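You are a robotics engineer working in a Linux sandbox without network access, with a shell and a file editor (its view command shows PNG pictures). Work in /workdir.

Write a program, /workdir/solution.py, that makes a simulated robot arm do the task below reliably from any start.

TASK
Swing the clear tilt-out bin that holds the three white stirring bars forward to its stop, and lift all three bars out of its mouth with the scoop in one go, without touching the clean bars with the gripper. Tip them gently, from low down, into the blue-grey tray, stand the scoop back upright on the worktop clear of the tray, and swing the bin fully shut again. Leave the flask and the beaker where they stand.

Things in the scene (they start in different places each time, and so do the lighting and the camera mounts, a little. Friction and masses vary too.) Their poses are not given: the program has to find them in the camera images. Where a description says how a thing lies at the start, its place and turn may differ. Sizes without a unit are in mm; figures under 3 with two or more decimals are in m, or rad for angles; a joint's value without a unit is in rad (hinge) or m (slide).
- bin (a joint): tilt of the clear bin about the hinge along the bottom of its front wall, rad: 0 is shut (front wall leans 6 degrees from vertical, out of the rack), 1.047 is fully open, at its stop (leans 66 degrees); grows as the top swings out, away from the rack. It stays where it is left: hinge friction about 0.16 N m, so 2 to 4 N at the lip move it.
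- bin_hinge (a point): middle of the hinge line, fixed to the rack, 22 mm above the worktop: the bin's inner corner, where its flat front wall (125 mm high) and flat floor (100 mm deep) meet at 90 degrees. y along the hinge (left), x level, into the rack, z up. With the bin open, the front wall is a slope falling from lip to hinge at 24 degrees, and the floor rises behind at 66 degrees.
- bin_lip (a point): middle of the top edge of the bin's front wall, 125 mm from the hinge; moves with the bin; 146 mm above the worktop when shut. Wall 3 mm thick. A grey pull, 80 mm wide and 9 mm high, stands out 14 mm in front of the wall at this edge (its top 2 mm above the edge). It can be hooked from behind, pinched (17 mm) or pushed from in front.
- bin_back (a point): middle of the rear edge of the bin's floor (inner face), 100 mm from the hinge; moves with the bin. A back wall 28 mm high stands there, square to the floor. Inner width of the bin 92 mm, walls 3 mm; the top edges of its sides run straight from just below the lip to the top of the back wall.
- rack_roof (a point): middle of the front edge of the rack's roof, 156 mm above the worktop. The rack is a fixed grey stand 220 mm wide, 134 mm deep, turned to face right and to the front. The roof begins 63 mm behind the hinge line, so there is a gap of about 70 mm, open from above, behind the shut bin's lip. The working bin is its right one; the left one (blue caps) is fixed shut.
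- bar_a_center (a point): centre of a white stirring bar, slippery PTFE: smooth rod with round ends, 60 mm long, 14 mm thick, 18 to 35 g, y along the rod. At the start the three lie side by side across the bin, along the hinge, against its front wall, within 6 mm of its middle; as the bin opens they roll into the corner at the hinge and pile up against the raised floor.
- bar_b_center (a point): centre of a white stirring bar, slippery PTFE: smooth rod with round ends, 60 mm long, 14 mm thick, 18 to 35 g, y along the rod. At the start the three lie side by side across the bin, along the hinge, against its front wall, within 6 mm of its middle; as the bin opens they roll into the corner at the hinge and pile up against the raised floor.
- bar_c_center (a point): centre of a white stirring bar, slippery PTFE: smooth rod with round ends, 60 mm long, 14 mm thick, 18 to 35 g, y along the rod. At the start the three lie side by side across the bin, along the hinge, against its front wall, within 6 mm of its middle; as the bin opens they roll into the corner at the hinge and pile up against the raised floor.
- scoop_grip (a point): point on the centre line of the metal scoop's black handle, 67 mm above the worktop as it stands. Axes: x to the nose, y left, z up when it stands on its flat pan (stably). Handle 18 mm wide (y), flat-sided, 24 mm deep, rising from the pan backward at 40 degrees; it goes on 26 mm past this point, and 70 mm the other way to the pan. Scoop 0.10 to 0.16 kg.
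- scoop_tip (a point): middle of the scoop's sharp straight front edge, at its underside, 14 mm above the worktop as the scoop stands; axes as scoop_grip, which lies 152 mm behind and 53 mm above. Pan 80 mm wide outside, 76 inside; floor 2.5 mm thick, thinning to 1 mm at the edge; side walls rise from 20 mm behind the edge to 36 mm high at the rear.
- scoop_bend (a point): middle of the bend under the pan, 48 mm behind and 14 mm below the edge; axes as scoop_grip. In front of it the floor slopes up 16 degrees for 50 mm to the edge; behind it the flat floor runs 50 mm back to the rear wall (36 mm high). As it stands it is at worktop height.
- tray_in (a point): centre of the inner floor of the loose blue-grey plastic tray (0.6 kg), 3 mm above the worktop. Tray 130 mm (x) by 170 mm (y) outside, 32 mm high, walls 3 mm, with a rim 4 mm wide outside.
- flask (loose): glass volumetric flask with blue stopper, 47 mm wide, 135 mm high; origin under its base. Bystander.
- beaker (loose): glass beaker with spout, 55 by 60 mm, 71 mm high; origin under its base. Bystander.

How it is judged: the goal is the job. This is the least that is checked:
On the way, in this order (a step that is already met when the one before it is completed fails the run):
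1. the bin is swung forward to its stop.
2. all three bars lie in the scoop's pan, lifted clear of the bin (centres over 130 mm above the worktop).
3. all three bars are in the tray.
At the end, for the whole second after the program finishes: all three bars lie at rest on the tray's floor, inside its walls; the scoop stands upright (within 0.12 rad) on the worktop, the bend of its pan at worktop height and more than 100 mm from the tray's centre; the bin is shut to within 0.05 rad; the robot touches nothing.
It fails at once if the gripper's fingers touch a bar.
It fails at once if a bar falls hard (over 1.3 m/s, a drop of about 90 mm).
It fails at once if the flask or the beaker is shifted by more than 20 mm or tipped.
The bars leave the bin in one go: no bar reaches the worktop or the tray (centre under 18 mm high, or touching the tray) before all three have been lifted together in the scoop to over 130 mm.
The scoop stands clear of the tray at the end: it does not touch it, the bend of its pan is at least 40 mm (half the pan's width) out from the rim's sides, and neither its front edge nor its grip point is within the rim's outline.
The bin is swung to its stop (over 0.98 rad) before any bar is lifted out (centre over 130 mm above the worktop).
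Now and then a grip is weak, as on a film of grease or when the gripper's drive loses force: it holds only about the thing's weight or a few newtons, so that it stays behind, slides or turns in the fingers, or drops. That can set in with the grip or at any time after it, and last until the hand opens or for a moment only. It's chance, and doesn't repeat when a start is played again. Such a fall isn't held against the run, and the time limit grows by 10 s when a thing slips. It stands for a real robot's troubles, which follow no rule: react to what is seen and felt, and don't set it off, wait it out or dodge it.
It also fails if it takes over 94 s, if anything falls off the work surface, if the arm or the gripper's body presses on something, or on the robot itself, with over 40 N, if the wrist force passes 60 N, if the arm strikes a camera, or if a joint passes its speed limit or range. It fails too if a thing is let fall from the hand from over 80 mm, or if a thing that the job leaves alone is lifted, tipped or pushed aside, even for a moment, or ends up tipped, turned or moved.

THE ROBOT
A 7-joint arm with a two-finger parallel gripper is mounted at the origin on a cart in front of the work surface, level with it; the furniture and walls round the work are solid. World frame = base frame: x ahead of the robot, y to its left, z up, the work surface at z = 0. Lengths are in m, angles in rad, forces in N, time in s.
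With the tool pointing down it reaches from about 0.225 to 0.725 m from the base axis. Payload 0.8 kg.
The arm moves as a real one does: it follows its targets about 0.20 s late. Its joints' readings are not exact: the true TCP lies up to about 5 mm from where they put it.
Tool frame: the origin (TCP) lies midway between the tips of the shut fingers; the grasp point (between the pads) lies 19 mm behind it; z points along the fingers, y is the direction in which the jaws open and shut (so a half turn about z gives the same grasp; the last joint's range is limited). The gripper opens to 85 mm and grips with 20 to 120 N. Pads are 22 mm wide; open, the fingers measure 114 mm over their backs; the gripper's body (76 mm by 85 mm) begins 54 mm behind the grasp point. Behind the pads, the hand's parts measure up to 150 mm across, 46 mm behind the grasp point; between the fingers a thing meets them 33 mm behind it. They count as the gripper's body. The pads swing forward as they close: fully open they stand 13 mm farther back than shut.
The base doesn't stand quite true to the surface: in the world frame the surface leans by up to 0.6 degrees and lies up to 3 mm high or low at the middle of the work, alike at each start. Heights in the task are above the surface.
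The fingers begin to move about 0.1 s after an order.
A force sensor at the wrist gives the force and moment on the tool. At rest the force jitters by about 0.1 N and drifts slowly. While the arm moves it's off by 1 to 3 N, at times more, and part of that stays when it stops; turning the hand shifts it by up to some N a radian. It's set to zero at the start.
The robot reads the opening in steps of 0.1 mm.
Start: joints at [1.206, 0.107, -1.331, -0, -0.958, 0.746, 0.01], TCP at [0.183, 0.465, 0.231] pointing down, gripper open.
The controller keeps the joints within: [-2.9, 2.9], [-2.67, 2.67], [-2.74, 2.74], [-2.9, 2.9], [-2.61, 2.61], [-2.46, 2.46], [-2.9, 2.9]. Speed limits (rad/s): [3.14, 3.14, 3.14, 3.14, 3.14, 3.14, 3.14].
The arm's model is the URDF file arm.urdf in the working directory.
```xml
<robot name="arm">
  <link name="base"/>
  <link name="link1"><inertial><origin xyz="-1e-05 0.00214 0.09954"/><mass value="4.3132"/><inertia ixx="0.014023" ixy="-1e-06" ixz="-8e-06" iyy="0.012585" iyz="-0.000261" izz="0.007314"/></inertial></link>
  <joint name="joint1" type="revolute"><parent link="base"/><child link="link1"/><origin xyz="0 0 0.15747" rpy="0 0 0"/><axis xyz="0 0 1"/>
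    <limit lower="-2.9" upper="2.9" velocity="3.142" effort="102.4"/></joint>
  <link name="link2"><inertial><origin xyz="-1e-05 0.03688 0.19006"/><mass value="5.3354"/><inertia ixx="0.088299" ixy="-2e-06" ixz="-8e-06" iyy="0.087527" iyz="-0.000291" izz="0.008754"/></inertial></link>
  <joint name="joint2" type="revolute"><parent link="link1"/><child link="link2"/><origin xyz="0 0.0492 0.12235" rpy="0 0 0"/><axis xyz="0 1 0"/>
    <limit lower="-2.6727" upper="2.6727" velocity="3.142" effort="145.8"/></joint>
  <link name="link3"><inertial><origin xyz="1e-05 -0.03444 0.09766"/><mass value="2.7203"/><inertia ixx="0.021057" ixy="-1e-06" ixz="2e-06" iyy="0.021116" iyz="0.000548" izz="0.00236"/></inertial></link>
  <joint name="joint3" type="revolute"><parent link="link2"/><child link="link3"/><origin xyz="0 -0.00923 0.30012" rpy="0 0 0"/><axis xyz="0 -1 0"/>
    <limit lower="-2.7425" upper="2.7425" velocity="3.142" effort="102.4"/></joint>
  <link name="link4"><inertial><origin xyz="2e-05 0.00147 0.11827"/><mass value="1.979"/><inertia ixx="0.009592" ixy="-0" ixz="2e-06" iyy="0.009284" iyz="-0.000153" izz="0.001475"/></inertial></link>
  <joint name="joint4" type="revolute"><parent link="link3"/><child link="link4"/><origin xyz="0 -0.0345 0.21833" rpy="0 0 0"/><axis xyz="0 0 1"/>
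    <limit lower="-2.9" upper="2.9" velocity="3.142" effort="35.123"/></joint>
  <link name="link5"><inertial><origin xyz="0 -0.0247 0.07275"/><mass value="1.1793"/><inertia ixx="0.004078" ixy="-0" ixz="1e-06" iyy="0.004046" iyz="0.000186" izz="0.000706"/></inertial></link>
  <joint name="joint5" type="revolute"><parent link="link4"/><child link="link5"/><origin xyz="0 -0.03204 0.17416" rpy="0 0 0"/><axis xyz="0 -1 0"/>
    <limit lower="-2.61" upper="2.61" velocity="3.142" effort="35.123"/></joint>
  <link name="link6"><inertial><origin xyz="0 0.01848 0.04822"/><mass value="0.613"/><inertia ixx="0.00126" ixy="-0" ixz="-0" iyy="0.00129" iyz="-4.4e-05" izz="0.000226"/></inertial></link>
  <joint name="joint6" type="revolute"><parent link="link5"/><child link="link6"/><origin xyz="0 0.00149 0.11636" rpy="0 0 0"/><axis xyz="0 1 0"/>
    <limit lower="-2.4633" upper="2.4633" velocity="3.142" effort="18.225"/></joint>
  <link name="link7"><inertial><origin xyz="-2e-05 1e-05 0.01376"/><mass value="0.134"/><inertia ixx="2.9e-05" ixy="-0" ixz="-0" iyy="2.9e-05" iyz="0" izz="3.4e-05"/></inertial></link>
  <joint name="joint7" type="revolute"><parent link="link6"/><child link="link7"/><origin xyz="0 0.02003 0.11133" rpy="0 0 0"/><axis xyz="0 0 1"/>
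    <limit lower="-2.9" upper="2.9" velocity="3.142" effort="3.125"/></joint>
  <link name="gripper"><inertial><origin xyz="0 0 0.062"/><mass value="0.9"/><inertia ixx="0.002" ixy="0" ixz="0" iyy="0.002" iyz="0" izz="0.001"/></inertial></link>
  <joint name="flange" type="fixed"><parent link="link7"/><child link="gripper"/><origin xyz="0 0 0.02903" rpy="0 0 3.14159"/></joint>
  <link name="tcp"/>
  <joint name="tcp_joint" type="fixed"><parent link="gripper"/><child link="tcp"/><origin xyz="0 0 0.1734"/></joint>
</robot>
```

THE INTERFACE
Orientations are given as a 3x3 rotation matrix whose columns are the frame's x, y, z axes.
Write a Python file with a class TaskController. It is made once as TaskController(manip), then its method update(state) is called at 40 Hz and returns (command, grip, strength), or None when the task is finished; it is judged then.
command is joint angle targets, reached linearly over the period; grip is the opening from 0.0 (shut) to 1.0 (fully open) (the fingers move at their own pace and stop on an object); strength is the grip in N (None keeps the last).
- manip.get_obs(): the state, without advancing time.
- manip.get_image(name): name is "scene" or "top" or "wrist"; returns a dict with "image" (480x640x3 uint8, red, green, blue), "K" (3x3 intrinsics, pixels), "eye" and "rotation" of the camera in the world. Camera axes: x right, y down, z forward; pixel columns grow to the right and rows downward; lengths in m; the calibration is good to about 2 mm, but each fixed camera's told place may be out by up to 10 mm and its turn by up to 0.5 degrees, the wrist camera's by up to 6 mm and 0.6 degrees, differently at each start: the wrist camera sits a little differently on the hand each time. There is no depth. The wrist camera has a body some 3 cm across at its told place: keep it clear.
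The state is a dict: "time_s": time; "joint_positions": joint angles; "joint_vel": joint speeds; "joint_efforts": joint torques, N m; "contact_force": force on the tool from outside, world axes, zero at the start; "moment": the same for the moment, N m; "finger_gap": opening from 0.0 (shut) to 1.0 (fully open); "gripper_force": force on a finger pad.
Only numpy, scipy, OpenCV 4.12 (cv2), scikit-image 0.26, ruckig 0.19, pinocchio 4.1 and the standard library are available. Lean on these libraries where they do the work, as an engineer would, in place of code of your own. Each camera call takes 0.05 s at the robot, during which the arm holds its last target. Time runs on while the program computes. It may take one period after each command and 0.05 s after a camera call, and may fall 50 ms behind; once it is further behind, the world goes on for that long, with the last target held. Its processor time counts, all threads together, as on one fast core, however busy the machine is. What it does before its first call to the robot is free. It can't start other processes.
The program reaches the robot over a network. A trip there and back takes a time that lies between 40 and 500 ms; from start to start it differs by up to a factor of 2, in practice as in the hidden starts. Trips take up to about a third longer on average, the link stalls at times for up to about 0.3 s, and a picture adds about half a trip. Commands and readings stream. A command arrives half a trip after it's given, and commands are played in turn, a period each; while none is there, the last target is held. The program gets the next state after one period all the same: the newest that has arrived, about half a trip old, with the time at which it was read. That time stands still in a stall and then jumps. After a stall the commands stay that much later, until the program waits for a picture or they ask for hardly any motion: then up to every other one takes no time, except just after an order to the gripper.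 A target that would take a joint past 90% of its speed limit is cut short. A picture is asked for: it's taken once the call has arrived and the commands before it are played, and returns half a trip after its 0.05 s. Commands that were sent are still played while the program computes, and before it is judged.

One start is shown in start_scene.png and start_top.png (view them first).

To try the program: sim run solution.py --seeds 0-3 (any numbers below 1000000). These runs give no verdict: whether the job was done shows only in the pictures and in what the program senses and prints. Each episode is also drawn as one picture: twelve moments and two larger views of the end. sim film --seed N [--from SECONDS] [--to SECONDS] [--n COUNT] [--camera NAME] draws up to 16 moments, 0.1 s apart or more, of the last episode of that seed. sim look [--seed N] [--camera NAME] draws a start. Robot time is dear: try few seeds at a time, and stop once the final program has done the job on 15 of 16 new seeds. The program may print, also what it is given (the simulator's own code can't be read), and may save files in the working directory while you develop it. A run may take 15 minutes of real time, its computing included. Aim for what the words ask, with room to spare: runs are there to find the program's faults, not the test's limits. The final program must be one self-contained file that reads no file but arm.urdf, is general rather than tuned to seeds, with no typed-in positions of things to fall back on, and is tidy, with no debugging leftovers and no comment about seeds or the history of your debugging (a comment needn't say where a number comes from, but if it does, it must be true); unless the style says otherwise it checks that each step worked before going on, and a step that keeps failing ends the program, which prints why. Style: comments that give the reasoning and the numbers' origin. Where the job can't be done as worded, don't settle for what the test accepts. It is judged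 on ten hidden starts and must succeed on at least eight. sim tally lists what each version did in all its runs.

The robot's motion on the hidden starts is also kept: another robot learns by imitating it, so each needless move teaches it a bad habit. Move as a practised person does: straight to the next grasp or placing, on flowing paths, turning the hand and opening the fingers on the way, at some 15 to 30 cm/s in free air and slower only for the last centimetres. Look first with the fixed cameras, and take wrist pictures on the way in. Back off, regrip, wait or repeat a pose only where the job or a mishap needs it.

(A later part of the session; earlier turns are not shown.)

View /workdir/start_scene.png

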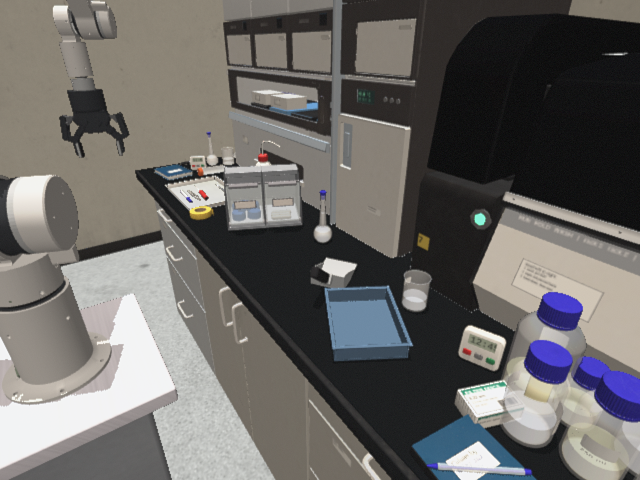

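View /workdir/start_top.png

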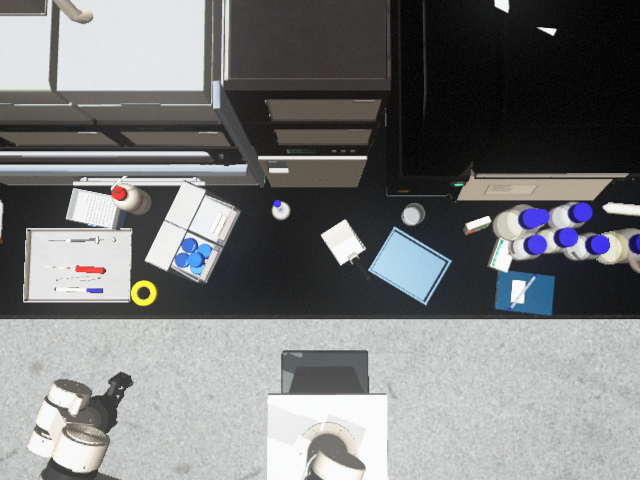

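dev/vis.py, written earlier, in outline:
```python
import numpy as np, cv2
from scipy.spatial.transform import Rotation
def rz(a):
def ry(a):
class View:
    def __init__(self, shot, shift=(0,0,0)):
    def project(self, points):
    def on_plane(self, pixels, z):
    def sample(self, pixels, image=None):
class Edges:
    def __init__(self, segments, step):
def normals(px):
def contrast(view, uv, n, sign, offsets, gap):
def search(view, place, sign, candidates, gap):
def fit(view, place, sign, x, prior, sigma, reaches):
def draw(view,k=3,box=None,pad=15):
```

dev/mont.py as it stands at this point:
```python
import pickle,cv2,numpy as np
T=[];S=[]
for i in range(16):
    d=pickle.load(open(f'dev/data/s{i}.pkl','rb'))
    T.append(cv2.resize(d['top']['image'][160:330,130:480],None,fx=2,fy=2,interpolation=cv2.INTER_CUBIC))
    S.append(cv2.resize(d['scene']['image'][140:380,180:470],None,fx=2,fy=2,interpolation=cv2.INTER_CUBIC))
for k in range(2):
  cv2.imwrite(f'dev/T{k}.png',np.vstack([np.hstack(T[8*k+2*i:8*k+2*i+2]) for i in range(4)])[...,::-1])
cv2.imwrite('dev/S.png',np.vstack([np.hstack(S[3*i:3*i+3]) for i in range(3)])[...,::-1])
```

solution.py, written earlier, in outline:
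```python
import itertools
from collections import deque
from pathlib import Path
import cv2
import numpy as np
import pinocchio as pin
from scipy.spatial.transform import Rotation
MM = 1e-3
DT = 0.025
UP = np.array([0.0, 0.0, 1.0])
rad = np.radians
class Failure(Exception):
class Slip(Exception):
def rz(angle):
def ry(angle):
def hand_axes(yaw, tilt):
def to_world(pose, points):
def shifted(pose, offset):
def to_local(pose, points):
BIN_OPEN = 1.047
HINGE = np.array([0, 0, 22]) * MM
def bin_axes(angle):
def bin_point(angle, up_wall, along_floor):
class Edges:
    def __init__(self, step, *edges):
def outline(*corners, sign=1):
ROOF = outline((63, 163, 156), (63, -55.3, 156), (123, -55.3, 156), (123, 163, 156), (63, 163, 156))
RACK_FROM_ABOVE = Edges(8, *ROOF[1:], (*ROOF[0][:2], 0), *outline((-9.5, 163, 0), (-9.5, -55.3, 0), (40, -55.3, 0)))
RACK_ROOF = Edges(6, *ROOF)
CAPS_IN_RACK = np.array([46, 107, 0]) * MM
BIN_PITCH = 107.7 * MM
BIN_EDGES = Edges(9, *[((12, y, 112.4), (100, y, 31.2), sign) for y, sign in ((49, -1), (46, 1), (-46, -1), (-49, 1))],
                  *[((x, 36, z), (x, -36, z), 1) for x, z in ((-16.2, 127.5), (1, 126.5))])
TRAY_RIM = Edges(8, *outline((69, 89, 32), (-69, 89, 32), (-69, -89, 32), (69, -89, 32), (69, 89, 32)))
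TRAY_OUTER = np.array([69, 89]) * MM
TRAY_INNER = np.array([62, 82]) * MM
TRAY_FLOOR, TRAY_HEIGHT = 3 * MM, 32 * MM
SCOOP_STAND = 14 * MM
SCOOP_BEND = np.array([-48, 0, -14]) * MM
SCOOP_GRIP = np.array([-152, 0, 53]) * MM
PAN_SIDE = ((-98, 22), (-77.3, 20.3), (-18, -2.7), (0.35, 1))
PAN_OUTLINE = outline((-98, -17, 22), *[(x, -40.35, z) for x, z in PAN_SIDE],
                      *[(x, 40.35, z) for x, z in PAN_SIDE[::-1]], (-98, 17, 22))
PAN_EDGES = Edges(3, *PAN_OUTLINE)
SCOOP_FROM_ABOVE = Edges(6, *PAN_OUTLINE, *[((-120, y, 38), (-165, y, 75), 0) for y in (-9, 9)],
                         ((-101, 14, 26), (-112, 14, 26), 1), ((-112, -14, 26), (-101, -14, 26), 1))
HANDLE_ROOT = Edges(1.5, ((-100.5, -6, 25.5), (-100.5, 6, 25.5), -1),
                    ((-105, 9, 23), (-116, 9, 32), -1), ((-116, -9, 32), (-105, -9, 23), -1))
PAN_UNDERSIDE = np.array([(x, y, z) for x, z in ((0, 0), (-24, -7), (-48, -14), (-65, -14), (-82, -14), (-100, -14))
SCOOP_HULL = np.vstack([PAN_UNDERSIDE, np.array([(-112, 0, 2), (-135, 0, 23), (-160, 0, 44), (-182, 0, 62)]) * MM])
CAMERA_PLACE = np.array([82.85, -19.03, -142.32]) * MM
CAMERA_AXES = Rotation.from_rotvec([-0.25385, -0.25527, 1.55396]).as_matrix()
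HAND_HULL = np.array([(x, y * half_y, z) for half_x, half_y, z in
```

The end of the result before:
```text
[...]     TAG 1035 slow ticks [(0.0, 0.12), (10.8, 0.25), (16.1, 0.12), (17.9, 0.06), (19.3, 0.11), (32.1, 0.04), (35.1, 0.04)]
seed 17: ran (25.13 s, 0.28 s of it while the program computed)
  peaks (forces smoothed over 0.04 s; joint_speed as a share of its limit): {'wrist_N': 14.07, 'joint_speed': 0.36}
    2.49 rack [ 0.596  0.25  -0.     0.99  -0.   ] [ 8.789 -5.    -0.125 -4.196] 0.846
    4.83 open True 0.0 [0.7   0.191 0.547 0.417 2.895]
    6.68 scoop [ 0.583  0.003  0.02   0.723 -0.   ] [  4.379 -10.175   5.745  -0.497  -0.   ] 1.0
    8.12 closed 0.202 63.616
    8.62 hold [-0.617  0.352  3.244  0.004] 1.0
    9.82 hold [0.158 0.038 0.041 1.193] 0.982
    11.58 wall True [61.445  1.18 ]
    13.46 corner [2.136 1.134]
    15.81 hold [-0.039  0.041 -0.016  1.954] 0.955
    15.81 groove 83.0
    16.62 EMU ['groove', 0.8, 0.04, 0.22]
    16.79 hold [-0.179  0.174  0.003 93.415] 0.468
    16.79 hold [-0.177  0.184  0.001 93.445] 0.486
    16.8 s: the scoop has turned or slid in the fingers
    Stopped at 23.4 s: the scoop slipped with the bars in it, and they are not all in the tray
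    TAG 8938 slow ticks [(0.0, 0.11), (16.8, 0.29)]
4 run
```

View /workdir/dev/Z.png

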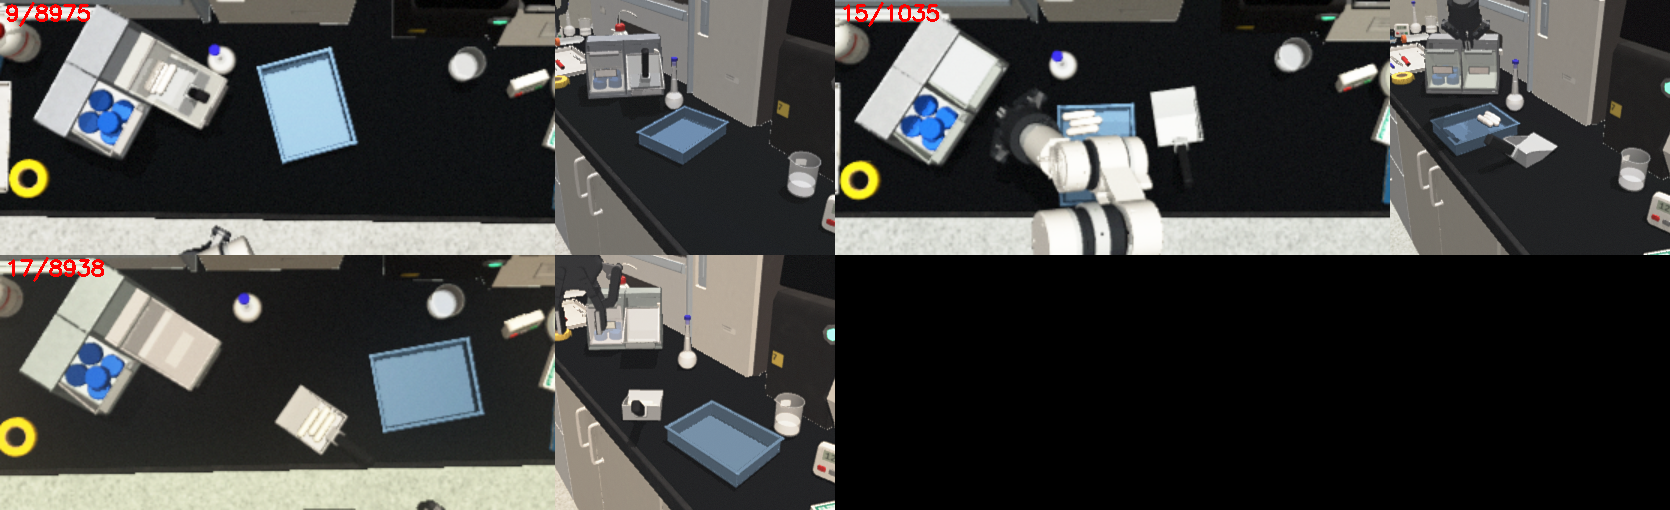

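```bash
cd /workdir; python3 - <<'E'
import sys,pickle,glob;sys.path.insert(0,'/workdir');sys.path.insert(0,'dev')
from solution import *
from vis import mont
L=[]
log,im,notes=pickle.load(open(f'dev/data/r8975.pkl','rb'))
for n,t,r,f,d,h in im:
    if n=='wrist' and t>19:
      for pitch,u,vv in ((24,-5,14),(40,2,0)):
        v=View(r,d['camera_shift']);I=cv2.resize((255*(v.rgb/255)**.6).astype('uint8'),None,fx=3,fy=3,interpolation=cv2.INTER_CUBIC)
        p=np.r_[to_world(d['rack'], bin_point(BIN_OPEN, u * MM, vv*MM)), d['rack'][3]]
        for q in v.project(to_world(p,np.vstack([SCOOP_FROM_ABOVE.points[0],HANDLE_ROOT.points[0],np.array([[-98,30,-14],[-98,-30,-14],[-164,0,79],[-180,0,60.5]])*MM])@ry(rad(pitch)).T)): cv2.circle(I,tuple(((q+.5)*3).astype(int).tolist()),2,(255,0,0),-1)
        L.append(I[:1000,750:1400])
log,im,notes=pickle.load(open(f'dev/data/r8938.pkl','rb'))
L+=[cv2.resize(r['image'],None,fx=3,fy=3)[:1000,750:1400] for n,t,r,f,d,h in im if 16<t<17]
mont(L,3,'dev/Z.png')
E
sim film --seed 15 --from 12.9 --to 17.1 --n 12 --camera wrist
```

View /workdir/dev/Z.png

View /workdir/pics/part_5_15.png

```text
picture: /workdir/pics/part_5_15.png
```

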